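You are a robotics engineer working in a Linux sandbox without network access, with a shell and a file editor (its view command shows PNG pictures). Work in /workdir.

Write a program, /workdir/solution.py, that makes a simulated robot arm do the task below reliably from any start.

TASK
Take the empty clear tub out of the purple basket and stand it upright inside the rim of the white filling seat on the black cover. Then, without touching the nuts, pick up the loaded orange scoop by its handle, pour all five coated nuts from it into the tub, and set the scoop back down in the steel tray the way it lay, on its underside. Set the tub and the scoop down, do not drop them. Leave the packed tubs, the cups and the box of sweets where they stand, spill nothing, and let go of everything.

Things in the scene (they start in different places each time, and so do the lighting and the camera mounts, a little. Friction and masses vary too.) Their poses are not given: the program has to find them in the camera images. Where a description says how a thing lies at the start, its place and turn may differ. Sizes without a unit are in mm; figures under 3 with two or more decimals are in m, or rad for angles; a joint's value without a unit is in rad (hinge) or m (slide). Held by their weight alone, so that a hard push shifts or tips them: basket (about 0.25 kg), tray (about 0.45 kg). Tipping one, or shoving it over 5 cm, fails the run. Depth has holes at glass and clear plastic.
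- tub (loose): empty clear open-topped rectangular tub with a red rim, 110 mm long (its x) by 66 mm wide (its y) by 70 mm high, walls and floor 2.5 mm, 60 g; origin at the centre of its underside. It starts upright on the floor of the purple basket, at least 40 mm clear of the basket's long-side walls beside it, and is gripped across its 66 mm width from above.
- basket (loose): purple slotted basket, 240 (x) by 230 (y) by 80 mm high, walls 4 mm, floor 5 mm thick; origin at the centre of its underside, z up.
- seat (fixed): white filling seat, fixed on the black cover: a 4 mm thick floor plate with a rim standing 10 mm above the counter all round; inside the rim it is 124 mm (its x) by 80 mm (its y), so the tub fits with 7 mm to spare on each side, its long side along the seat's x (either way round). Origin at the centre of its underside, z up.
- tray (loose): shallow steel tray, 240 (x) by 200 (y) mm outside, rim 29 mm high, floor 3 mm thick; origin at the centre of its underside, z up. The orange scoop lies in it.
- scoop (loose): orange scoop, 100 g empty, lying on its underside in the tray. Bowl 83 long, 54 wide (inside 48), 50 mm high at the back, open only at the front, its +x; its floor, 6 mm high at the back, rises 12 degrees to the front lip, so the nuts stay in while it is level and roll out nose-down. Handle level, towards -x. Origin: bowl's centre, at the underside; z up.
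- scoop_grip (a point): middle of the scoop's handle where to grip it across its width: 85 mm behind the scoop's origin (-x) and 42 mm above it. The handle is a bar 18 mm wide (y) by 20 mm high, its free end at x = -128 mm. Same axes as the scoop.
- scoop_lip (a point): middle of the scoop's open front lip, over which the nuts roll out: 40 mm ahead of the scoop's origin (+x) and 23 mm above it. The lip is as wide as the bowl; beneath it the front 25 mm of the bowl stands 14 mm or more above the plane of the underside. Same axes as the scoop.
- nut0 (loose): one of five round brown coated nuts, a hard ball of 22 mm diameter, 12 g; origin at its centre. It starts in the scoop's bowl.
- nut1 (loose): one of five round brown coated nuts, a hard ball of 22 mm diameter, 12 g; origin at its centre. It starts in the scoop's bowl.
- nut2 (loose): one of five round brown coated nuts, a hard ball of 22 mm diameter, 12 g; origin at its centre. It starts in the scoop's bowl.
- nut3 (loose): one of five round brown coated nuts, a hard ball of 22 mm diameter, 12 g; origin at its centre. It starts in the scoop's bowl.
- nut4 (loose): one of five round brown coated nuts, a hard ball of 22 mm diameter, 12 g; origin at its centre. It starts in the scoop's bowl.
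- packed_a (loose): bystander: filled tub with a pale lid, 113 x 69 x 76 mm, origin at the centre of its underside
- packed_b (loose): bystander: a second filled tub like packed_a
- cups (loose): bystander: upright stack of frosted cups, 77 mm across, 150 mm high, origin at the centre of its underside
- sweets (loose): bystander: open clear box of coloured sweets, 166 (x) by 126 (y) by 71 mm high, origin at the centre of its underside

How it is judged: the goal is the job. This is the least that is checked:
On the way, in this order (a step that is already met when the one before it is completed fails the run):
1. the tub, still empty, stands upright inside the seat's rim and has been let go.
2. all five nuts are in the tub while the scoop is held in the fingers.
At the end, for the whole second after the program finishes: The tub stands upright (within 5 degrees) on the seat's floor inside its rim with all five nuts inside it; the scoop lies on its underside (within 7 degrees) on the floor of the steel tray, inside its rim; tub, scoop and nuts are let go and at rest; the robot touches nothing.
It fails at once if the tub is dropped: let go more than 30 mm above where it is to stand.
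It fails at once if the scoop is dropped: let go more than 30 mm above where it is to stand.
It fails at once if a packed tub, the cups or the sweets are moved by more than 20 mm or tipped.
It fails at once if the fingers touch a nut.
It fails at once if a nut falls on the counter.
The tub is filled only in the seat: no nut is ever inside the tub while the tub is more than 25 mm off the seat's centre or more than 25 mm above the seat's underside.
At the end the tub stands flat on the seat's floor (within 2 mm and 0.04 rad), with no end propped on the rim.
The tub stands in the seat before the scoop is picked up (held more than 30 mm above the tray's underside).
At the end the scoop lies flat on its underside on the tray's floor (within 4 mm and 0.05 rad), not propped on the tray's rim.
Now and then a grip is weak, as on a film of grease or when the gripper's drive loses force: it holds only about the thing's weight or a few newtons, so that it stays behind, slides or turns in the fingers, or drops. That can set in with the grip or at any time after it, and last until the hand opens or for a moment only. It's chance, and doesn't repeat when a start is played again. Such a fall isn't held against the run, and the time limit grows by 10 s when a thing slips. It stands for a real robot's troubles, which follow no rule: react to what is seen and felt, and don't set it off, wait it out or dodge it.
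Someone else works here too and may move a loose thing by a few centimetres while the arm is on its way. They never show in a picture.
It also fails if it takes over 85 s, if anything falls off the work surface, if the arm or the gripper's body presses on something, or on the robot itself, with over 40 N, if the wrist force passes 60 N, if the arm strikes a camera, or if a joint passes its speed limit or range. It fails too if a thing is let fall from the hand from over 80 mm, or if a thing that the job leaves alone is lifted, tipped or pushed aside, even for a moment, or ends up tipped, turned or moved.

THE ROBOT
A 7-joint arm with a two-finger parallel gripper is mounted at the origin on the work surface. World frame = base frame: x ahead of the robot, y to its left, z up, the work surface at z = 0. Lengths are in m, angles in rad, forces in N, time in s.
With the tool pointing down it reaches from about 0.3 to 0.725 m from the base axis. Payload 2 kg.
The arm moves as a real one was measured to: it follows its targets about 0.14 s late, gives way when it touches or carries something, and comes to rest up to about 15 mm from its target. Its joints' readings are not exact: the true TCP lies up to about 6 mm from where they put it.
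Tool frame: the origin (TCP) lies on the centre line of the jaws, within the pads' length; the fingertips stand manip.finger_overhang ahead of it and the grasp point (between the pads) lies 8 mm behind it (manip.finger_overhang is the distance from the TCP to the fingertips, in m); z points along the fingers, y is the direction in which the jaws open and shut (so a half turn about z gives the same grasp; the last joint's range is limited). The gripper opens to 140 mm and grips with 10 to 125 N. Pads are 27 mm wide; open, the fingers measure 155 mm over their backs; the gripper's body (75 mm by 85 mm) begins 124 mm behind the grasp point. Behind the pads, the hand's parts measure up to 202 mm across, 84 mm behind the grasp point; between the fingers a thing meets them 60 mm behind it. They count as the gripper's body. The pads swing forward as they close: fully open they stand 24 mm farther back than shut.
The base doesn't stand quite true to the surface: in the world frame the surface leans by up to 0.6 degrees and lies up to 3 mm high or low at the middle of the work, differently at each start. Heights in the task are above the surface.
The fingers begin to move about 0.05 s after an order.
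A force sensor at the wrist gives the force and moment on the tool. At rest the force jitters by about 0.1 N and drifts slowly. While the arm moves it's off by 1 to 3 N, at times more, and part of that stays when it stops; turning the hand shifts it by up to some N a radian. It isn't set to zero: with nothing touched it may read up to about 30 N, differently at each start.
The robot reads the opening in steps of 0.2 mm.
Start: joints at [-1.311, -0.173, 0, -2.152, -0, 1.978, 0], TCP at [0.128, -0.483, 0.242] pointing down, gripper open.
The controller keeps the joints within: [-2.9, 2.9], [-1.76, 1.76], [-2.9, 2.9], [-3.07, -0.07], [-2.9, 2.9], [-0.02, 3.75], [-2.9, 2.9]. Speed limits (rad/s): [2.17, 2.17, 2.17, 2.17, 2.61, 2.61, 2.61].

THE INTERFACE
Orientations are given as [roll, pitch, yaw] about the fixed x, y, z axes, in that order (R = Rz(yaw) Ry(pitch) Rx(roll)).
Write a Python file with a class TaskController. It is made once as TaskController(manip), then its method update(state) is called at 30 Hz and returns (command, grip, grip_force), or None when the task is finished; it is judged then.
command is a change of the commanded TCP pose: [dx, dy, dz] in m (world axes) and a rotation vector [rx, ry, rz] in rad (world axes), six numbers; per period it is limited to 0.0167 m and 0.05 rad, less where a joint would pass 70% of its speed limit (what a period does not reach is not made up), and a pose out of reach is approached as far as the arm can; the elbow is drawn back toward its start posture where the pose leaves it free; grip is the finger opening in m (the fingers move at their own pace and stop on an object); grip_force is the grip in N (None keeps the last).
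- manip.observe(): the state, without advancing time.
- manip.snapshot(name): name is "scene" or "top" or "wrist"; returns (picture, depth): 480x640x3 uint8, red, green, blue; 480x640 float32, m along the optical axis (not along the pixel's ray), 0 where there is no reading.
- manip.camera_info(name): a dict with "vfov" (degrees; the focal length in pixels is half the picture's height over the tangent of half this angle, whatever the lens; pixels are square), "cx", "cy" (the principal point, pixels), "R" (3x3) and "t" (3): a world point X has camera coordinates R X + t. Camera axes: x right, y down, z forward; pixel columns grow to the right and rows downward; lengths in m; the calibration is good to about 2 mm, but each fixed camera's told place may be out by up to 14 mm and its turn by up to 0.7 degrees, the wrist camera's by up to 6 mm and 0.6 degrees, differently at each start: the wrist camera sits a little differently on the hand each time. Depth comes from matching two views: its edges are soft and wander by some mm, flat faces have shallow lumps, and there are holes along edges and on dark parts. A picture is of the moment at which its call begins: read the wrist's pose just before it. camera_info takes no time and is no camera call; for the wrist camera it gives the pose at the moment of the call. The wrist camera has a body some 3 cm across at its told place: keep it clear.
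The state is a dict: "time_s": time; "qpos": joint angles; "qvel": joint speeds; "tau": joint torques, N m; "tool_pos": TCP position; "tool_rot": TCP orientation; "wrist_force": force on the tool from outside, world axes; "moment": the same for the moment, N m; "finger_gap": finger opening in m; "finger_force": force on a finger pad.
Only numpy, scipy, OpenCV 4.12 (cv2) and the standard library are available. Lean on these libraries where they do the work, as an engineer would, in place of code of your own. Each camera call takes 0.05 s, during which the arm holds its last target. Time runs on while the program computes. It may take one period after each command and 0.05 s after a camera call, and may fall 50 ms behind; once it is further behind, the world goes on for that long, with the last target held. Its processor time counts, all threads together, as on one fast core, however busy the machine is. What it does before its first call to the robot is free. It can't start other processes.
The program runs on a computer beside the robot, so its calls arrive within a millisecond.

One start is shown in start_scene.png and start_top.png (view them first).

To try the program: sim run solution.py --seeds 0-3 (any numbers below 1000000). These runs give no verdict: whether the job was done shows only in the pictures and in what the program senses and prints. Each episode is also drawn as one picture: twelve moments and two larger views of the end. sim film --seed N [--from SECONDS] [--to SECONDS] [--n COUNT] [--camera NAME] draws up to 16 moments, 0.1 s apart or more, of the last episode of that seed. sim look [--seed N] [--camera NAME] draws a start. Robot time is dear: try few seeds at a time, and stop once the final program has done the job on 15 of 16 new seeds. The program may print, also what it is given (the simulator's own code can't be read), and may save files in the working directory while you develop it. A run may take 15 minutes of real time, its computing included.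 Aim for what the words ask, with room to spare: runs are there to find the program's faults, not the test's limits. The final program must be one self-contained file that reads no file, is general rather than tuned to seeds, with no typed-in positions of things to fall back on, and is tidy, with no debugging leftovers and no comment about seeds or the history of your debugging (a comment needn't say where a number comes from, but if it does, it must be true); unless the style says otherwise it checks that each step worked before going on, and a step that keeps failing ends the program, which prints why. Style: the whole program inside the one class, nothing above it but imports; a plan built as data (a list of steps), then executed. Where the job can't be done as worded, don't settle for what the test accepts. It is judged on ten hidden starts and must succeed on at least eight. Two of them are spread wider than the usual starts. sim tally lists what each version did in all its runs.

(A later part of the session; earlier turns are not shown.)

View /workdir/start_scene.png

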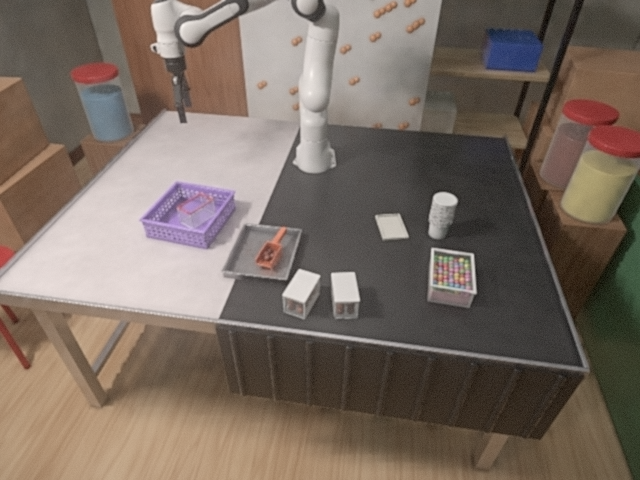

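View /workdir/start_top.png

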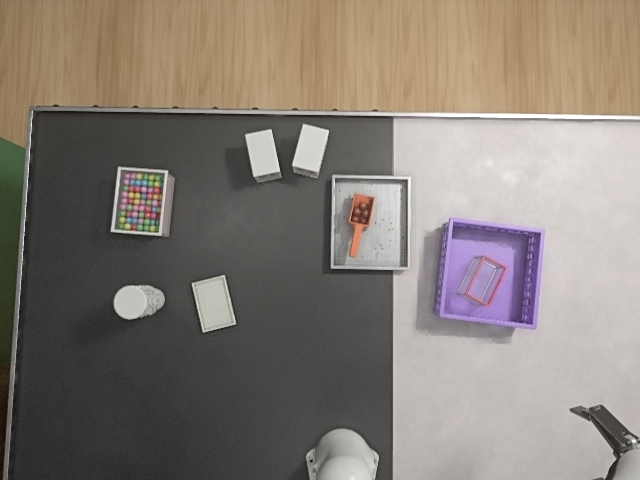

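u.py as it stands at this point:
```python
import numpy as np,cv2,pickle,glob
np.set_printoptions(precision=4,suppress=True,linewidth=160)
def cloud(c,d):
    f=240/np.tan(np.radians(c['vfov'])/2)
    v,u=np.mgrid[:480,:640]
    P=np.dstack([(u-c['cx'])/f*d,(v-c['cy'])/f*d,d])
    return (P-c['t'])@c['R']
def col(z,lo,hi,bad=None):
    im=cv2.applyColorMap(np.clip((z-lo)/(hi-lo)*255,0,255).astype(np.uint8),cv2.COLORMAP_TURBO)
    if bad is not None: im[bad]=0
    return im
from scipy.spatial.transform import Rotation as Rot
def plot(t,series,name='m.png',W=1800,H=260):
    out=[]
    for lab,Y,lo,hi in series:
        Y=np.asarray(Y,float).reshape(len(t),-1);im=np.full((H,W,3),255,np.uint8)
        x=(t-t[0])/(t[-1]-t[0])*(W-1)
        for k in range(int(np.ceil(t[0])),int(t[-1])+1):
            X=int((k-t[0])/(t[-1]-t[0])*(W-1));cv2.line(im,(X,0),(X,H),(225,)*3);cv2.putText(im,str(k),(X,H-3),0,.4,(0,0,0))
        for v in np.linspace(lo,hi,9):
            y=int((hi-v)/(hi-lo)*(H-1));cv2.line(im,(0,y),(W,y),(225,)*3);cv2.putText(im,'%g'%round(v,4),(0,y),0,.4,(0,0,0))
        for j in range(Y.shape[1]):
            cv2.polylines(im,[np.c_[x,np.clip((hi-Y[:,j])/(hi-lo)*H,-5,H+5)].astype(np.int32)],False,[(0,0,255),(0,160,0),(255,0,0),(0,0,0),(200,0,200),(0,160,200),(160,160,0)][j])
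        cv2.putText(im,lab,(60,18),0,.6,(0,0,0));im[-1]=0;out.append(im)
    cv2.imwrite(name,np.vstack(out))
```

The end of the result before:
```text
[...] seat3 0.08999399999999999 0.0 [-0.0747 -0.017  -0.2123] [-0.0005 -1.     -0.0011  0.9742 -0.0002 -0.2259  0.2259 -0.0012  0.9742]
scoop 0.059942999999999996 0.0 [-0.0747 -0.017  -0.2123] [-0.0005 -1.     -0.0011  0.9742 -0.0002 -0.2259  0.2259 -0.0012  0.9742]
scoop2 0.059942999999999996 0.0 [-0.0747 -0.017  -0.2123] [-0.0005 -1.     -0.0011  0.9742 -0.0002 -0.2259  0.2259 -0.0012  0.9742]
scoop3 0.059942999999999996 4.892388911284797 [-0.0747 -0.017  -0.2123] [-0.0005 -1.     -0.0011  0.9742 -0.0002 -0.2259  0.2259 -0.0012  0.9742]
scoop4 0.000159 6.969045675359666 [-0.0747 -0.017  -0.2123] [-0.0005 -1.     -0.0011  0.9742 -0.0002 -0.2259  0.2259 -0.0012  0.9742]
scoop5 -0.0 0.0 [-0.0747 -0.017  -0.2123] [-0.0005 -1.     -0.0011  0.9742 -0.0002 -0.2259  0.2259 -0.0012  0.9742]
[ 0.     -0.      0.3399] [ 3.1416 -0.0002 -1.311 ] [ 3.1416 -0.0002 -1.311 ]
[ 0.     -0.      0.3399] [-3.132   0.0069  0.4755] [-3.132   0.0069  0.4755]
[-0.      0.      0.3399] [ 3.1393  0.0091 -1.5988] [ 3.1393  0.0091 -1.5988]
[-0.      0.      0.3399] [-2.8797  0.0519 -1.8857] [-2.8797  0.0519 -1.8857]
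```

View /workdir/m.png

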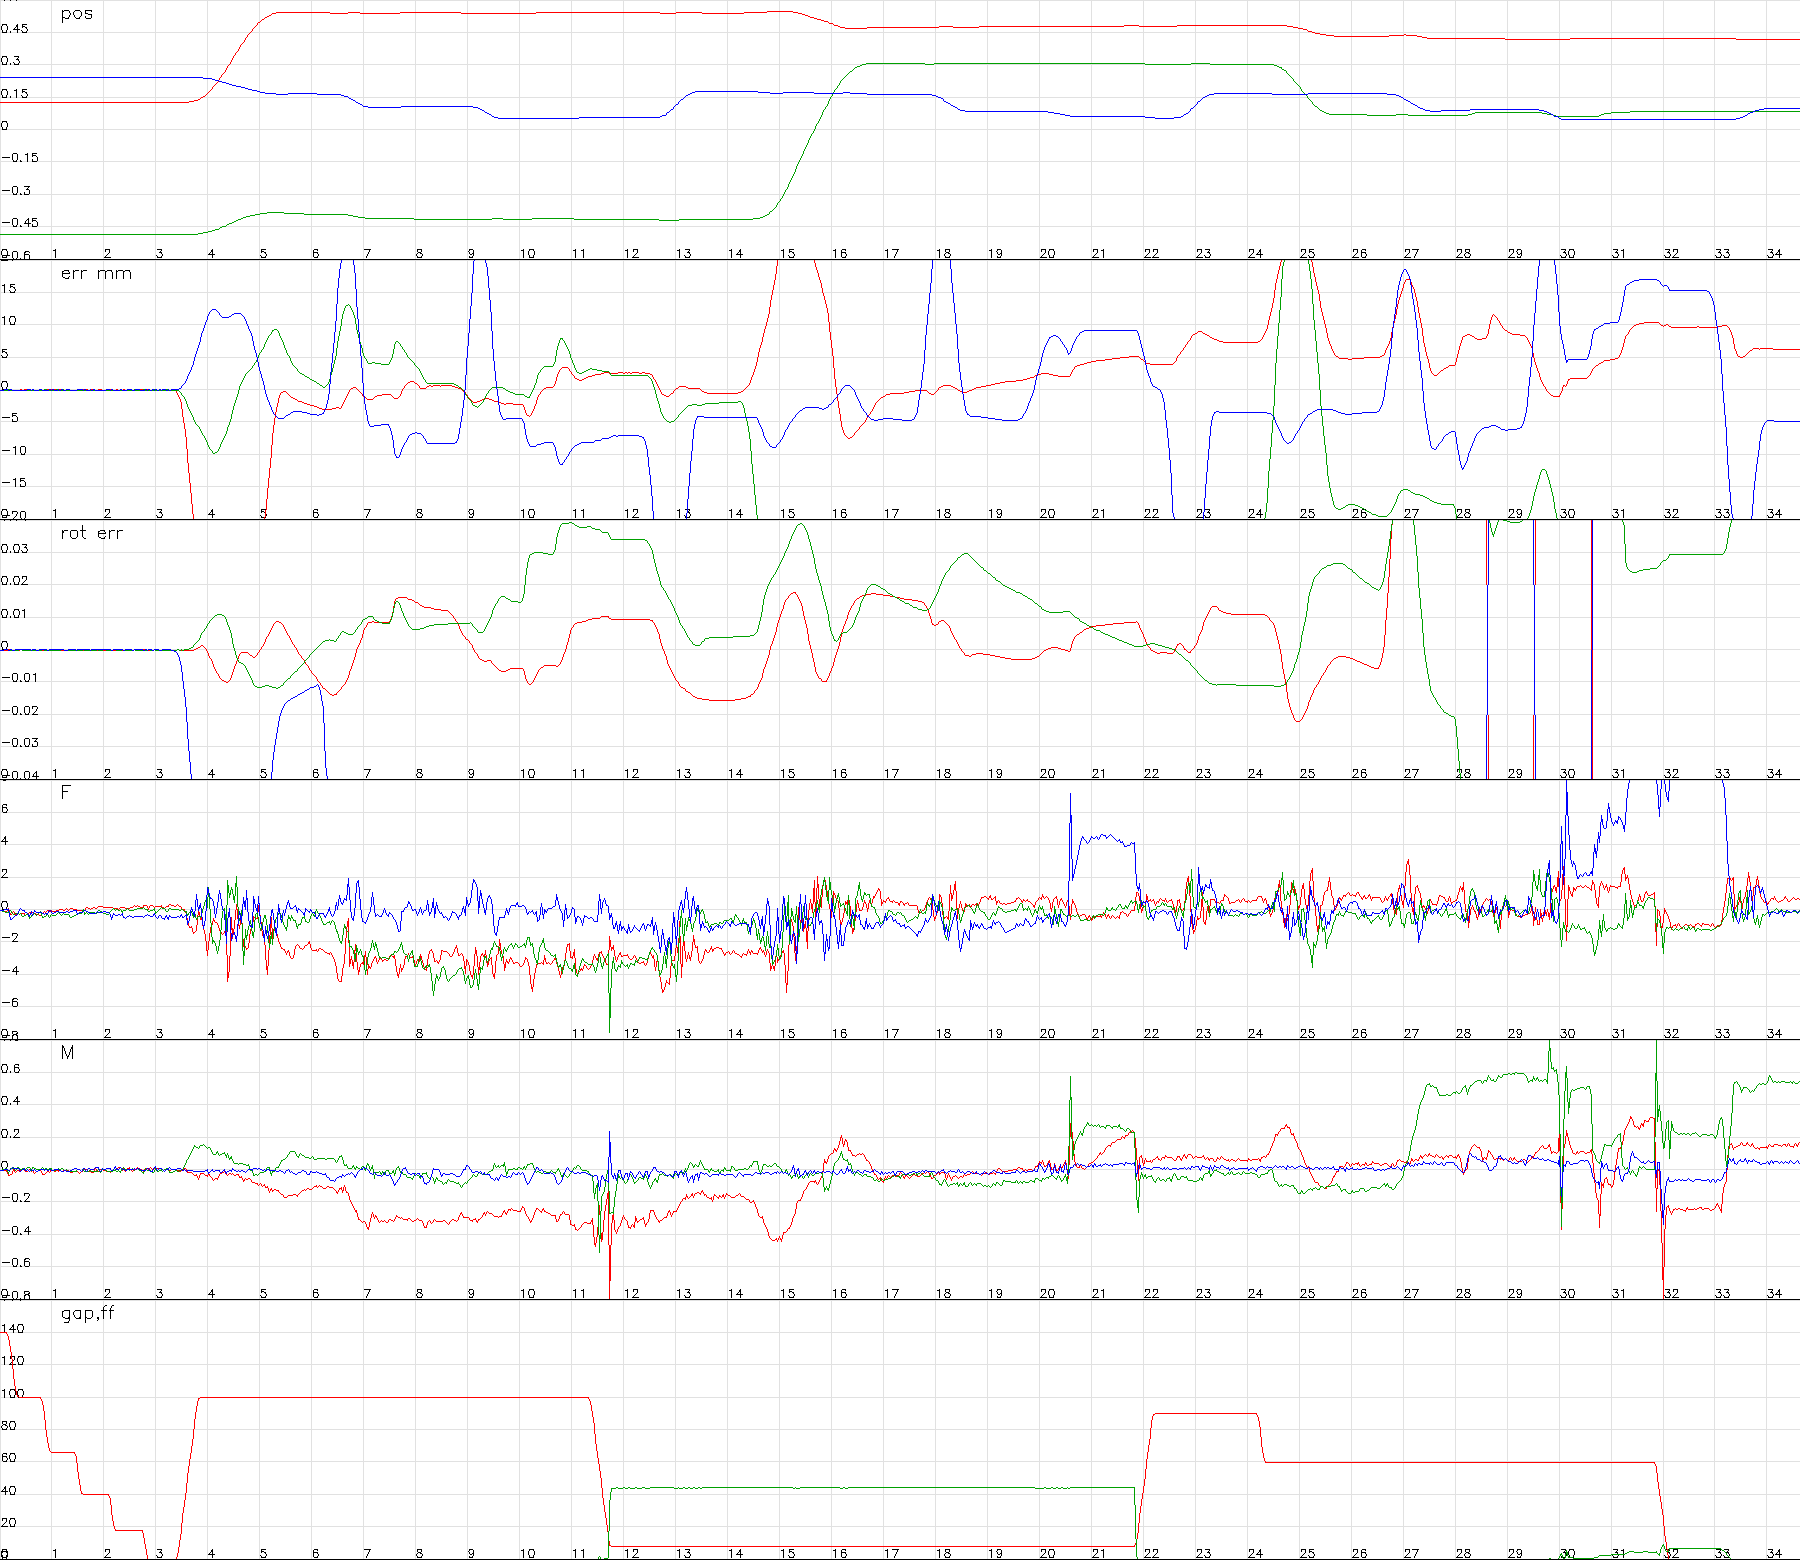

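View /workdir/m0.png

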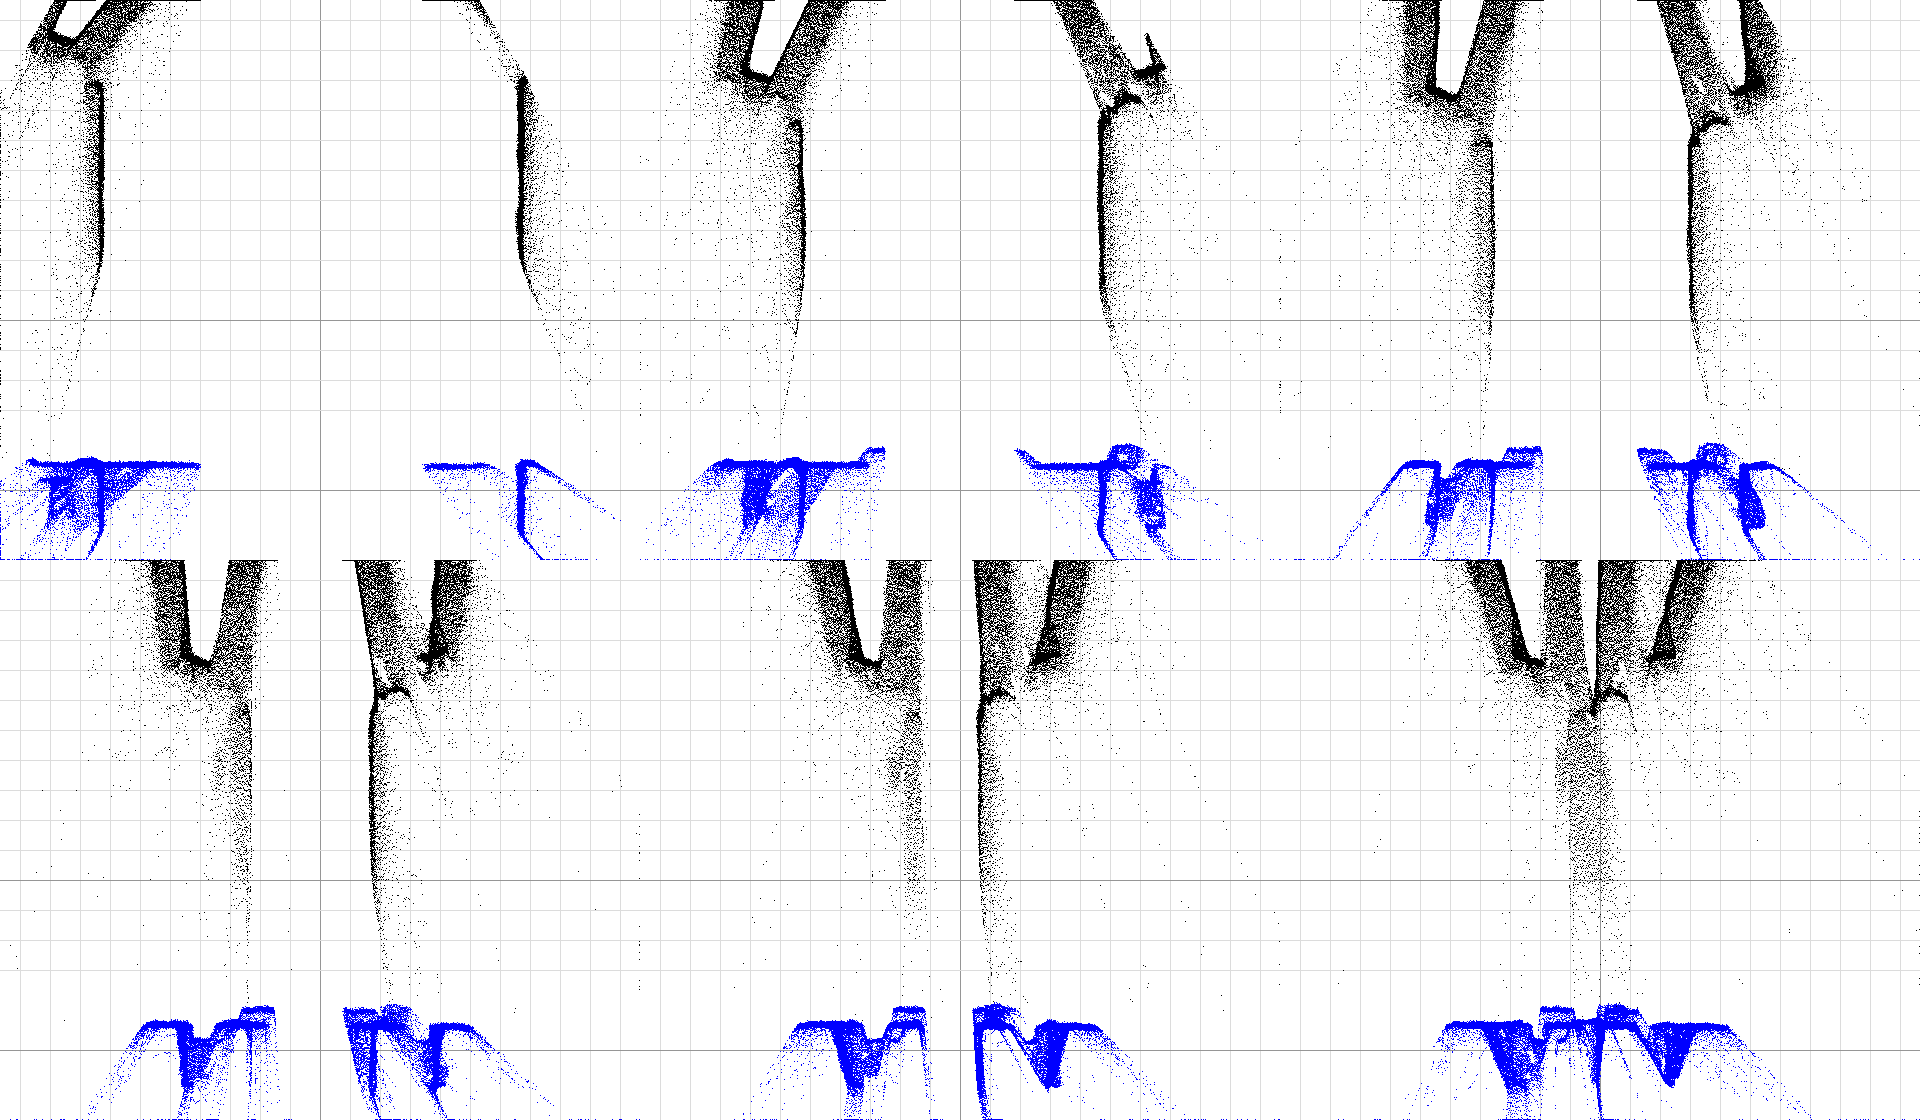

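```bash
cd /workdir; cat > a.py <<'E'
from u import *
log,pics=pickle.load(open('d/p1.pkl','rb'))
D={p[0]:p[1:] for p in pics}
out=[]
for k in ['tub','tub2','seat3','scoop','scoop5','seat2']:
    st,c,im,d=D[k];out.append(col(cloud(c,d)[...,2],0,.1 if k[1]!='c' else .07,d==0))
for k in ['tub3','seat3','scoop4']:
    st,c,im,d=D[k];h=cv2.cvtColor(im,cv2.COLOR_RGB2HSV).astype(int);out.append(col((h[...,0]+90)%180-90,-20,20,(h[...,1]<70)|(h[...,2]<50)))
cv2.imwrite('m.png',np.vstack([np.hstack(out[i:i+3]) for i in (0,3,6)]))
st,c,im,d=D['scoop'];P=cloud(c,d);h=cv2.cvtColor(im,cv2.COLOR_RGB2HSV)
m=(h[...,0]<16)&(h[...,1]>90)&(d>0);m=cv2.morphologyEx(m.astype(np.uint8),cv2.MORPH_OPEN,np.ones((7,7)))>0
X=P[m];u=np.linalg.svd(X[:,:2]-X[:,:2].mean(0),full_matrices=False)[2][0];u*=np.sign(u[0]);z0=np.median(P[130:150,250:350,2]);print(z0,np.median(P[100:200,540:600,2]))
L=np.c_[X[:,:2]@u,X[:,:2]@[-u[1],u[0]],X[:,2]-z0];L[:,0]-=L[:,0].min()+.128;L[:,1]-=L[:,1].mean()
I=np.full((900,1400,3),255,np.uint8)
for k in range(-140,60,10):I[:,1000+7*k]=200 if k else 100
for k in range(0,60,10):I[420-7*k]=200
for k in range(-30,31,10):I[670-7*k]=200
I[(420-7000*L[:,2]).astype(int),(1000+7000*L[:,0]).astype(int)]=im[m][:,::-1]
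I[(670-7000*L[:,1]).astype(int),(1000+7000*L[:,0]).astype(int)]=im[m][:,::-1]
cv2.imwrite('m0.png',cv2.erode(I,np.ones((2,2))))
for n,(v,u) in dict(handle=(222,260),nut=(205,412),floor=(205,445)).items():print(n,h[v,u])
st,c,im,d=D['tub'];h=cv2.cvtColor(im,cv2.COLOR_RGB2HSV);print(h[250,226:244].T,h[250,333:348].T,cloud(c,d)[250,333:348,2])
st,c,im,d=pics[0][1:];h=cv2.cvtColor(im,cv2.COLOR_RGB2HSV);print(h[255,484:520].T)
E
python3 a.py
```

View /workdir/m.png

View /workdir/m0.png

```text
0.009595943556652033 0.006677230237115512
handle [  8 132 215]
nut [  5  93 153]
floor [  7 129 208]
[[133 134 137 145 158 168 174 178 179 178 178 176 174 171 166 158 148 143]
 [ 84  80  75  65  67  78  85  92 102 115 122 115  97  74  56  39  32  29]
 [174 172 167 158 156 164 175 183 180 173 165 166 168 169 155 144 137 140]] [[135 142 157 167 174 177 179 179 178 177 174 168 159 147 138]
 [ 55  51  59  81 104 120 124 129 129 125 119 107  94  82  86]
 [163 149 139 141 149 162 175 178 180 175 167 155 138 131 140]] [0.3781 0.3781 0.3781 0.3781 0.0812 0.0807 0.0809 0.0791 0.0755 0.0673 0.0559 0.0397 0.0273 0.0196 0.0139]
[[136 136 138 143 154 163 167 167 163 156 145 138 134 133 133 133 133 133 133 133 133 133 133 133 133 133 133 135 137 143 151 160 163 161 154 144]
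 [ 37  38  40  41  46  63  94 101  91  66  62  65  67  68  69  68  68  68  67  64  60  56  49  39  50  53  55  57  57  56  58  73 102  85  76  80]
 [186 193 196 192 194 201 171 174 179 205 205 212 213 214 212 213 213 213 210 206 200 186 194 220 180 183 190 193 193 190 186 188 155 190 191 192]]
```

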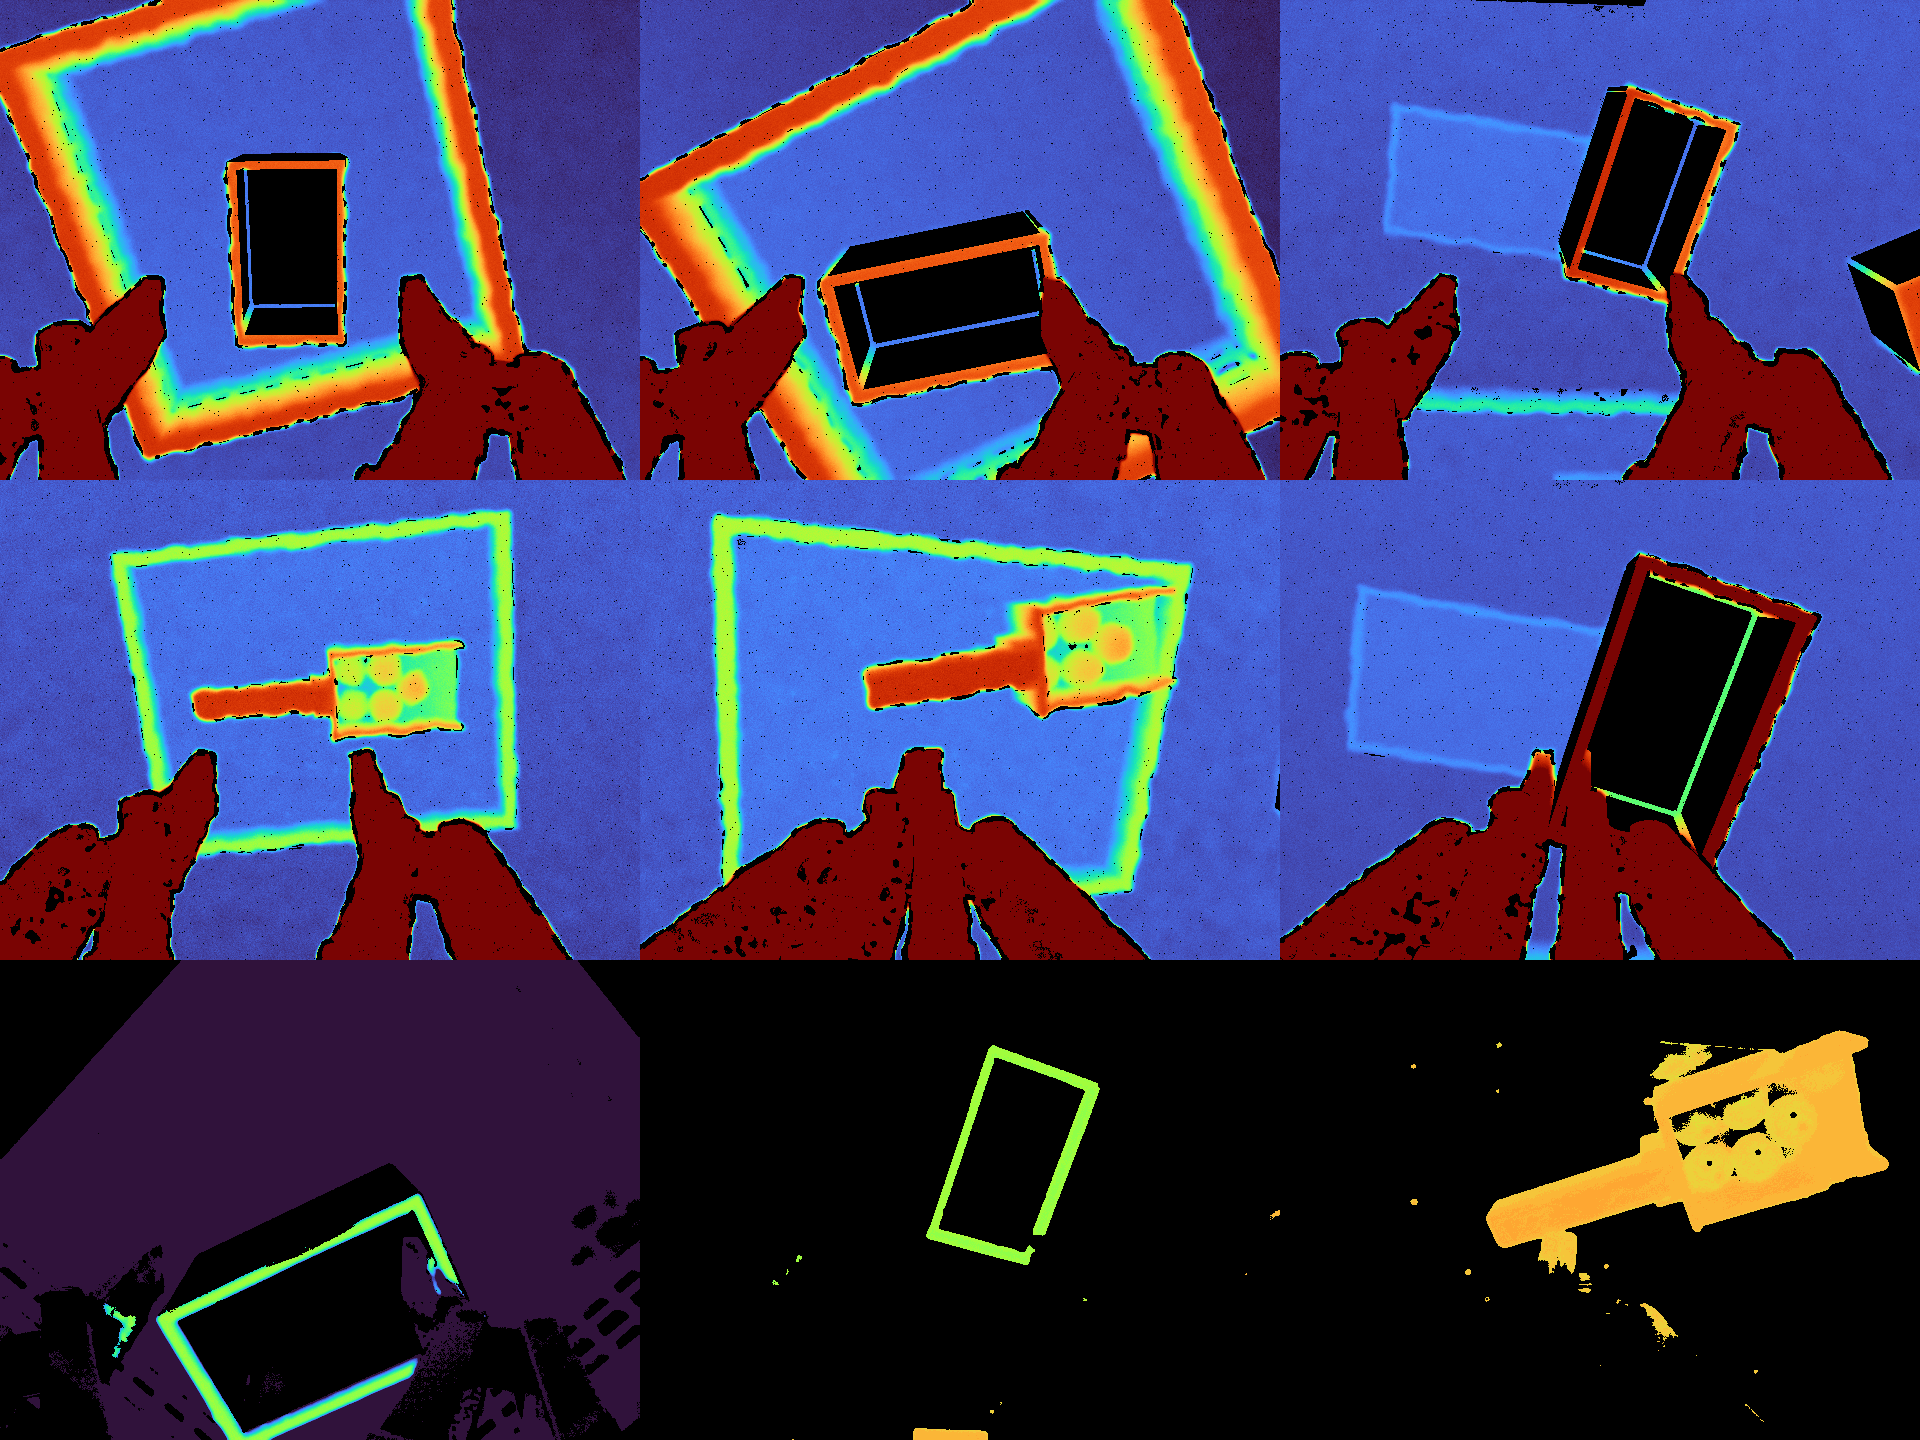

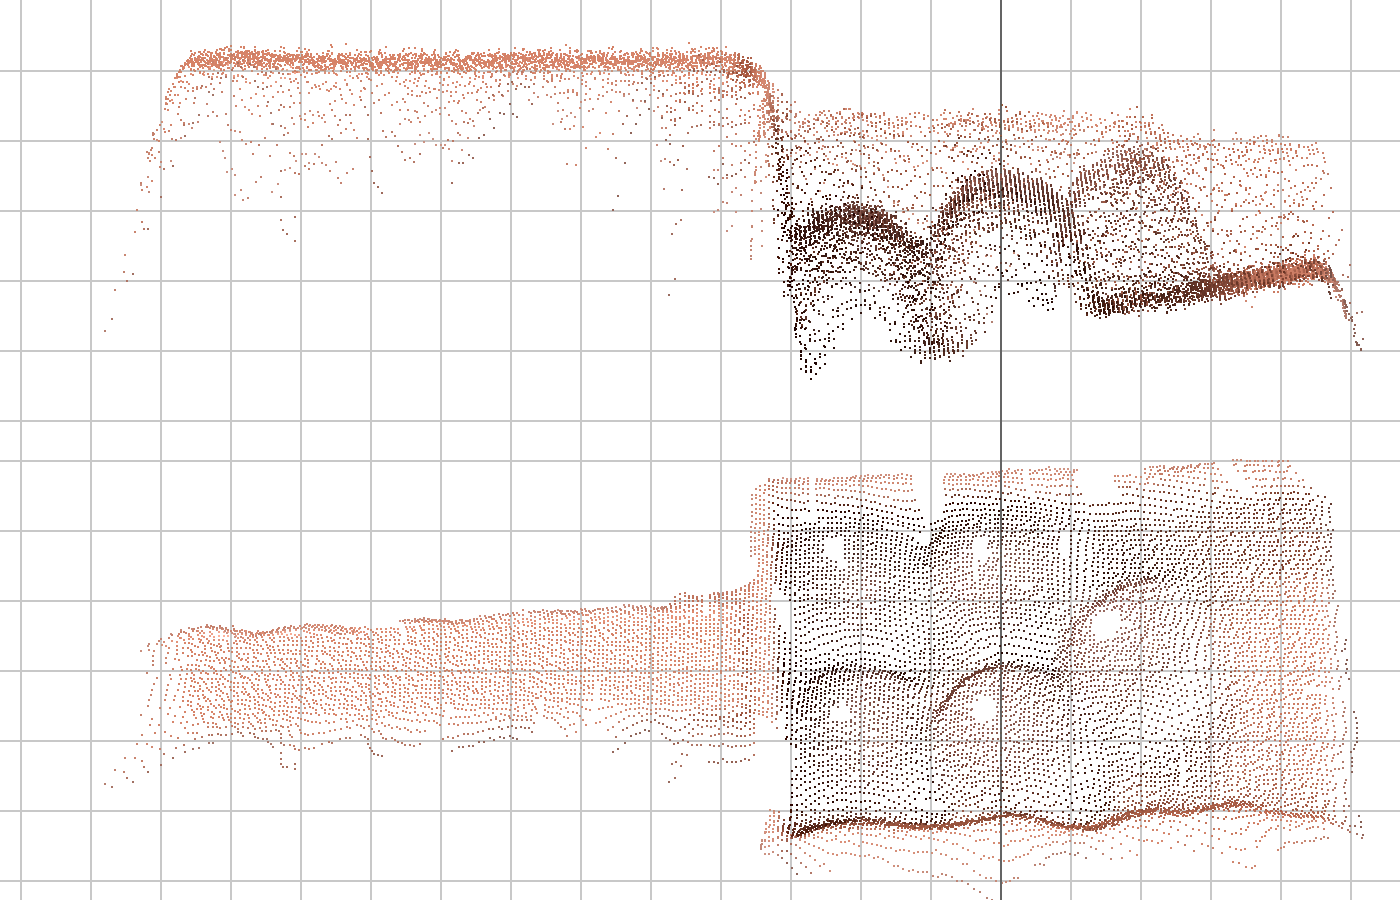

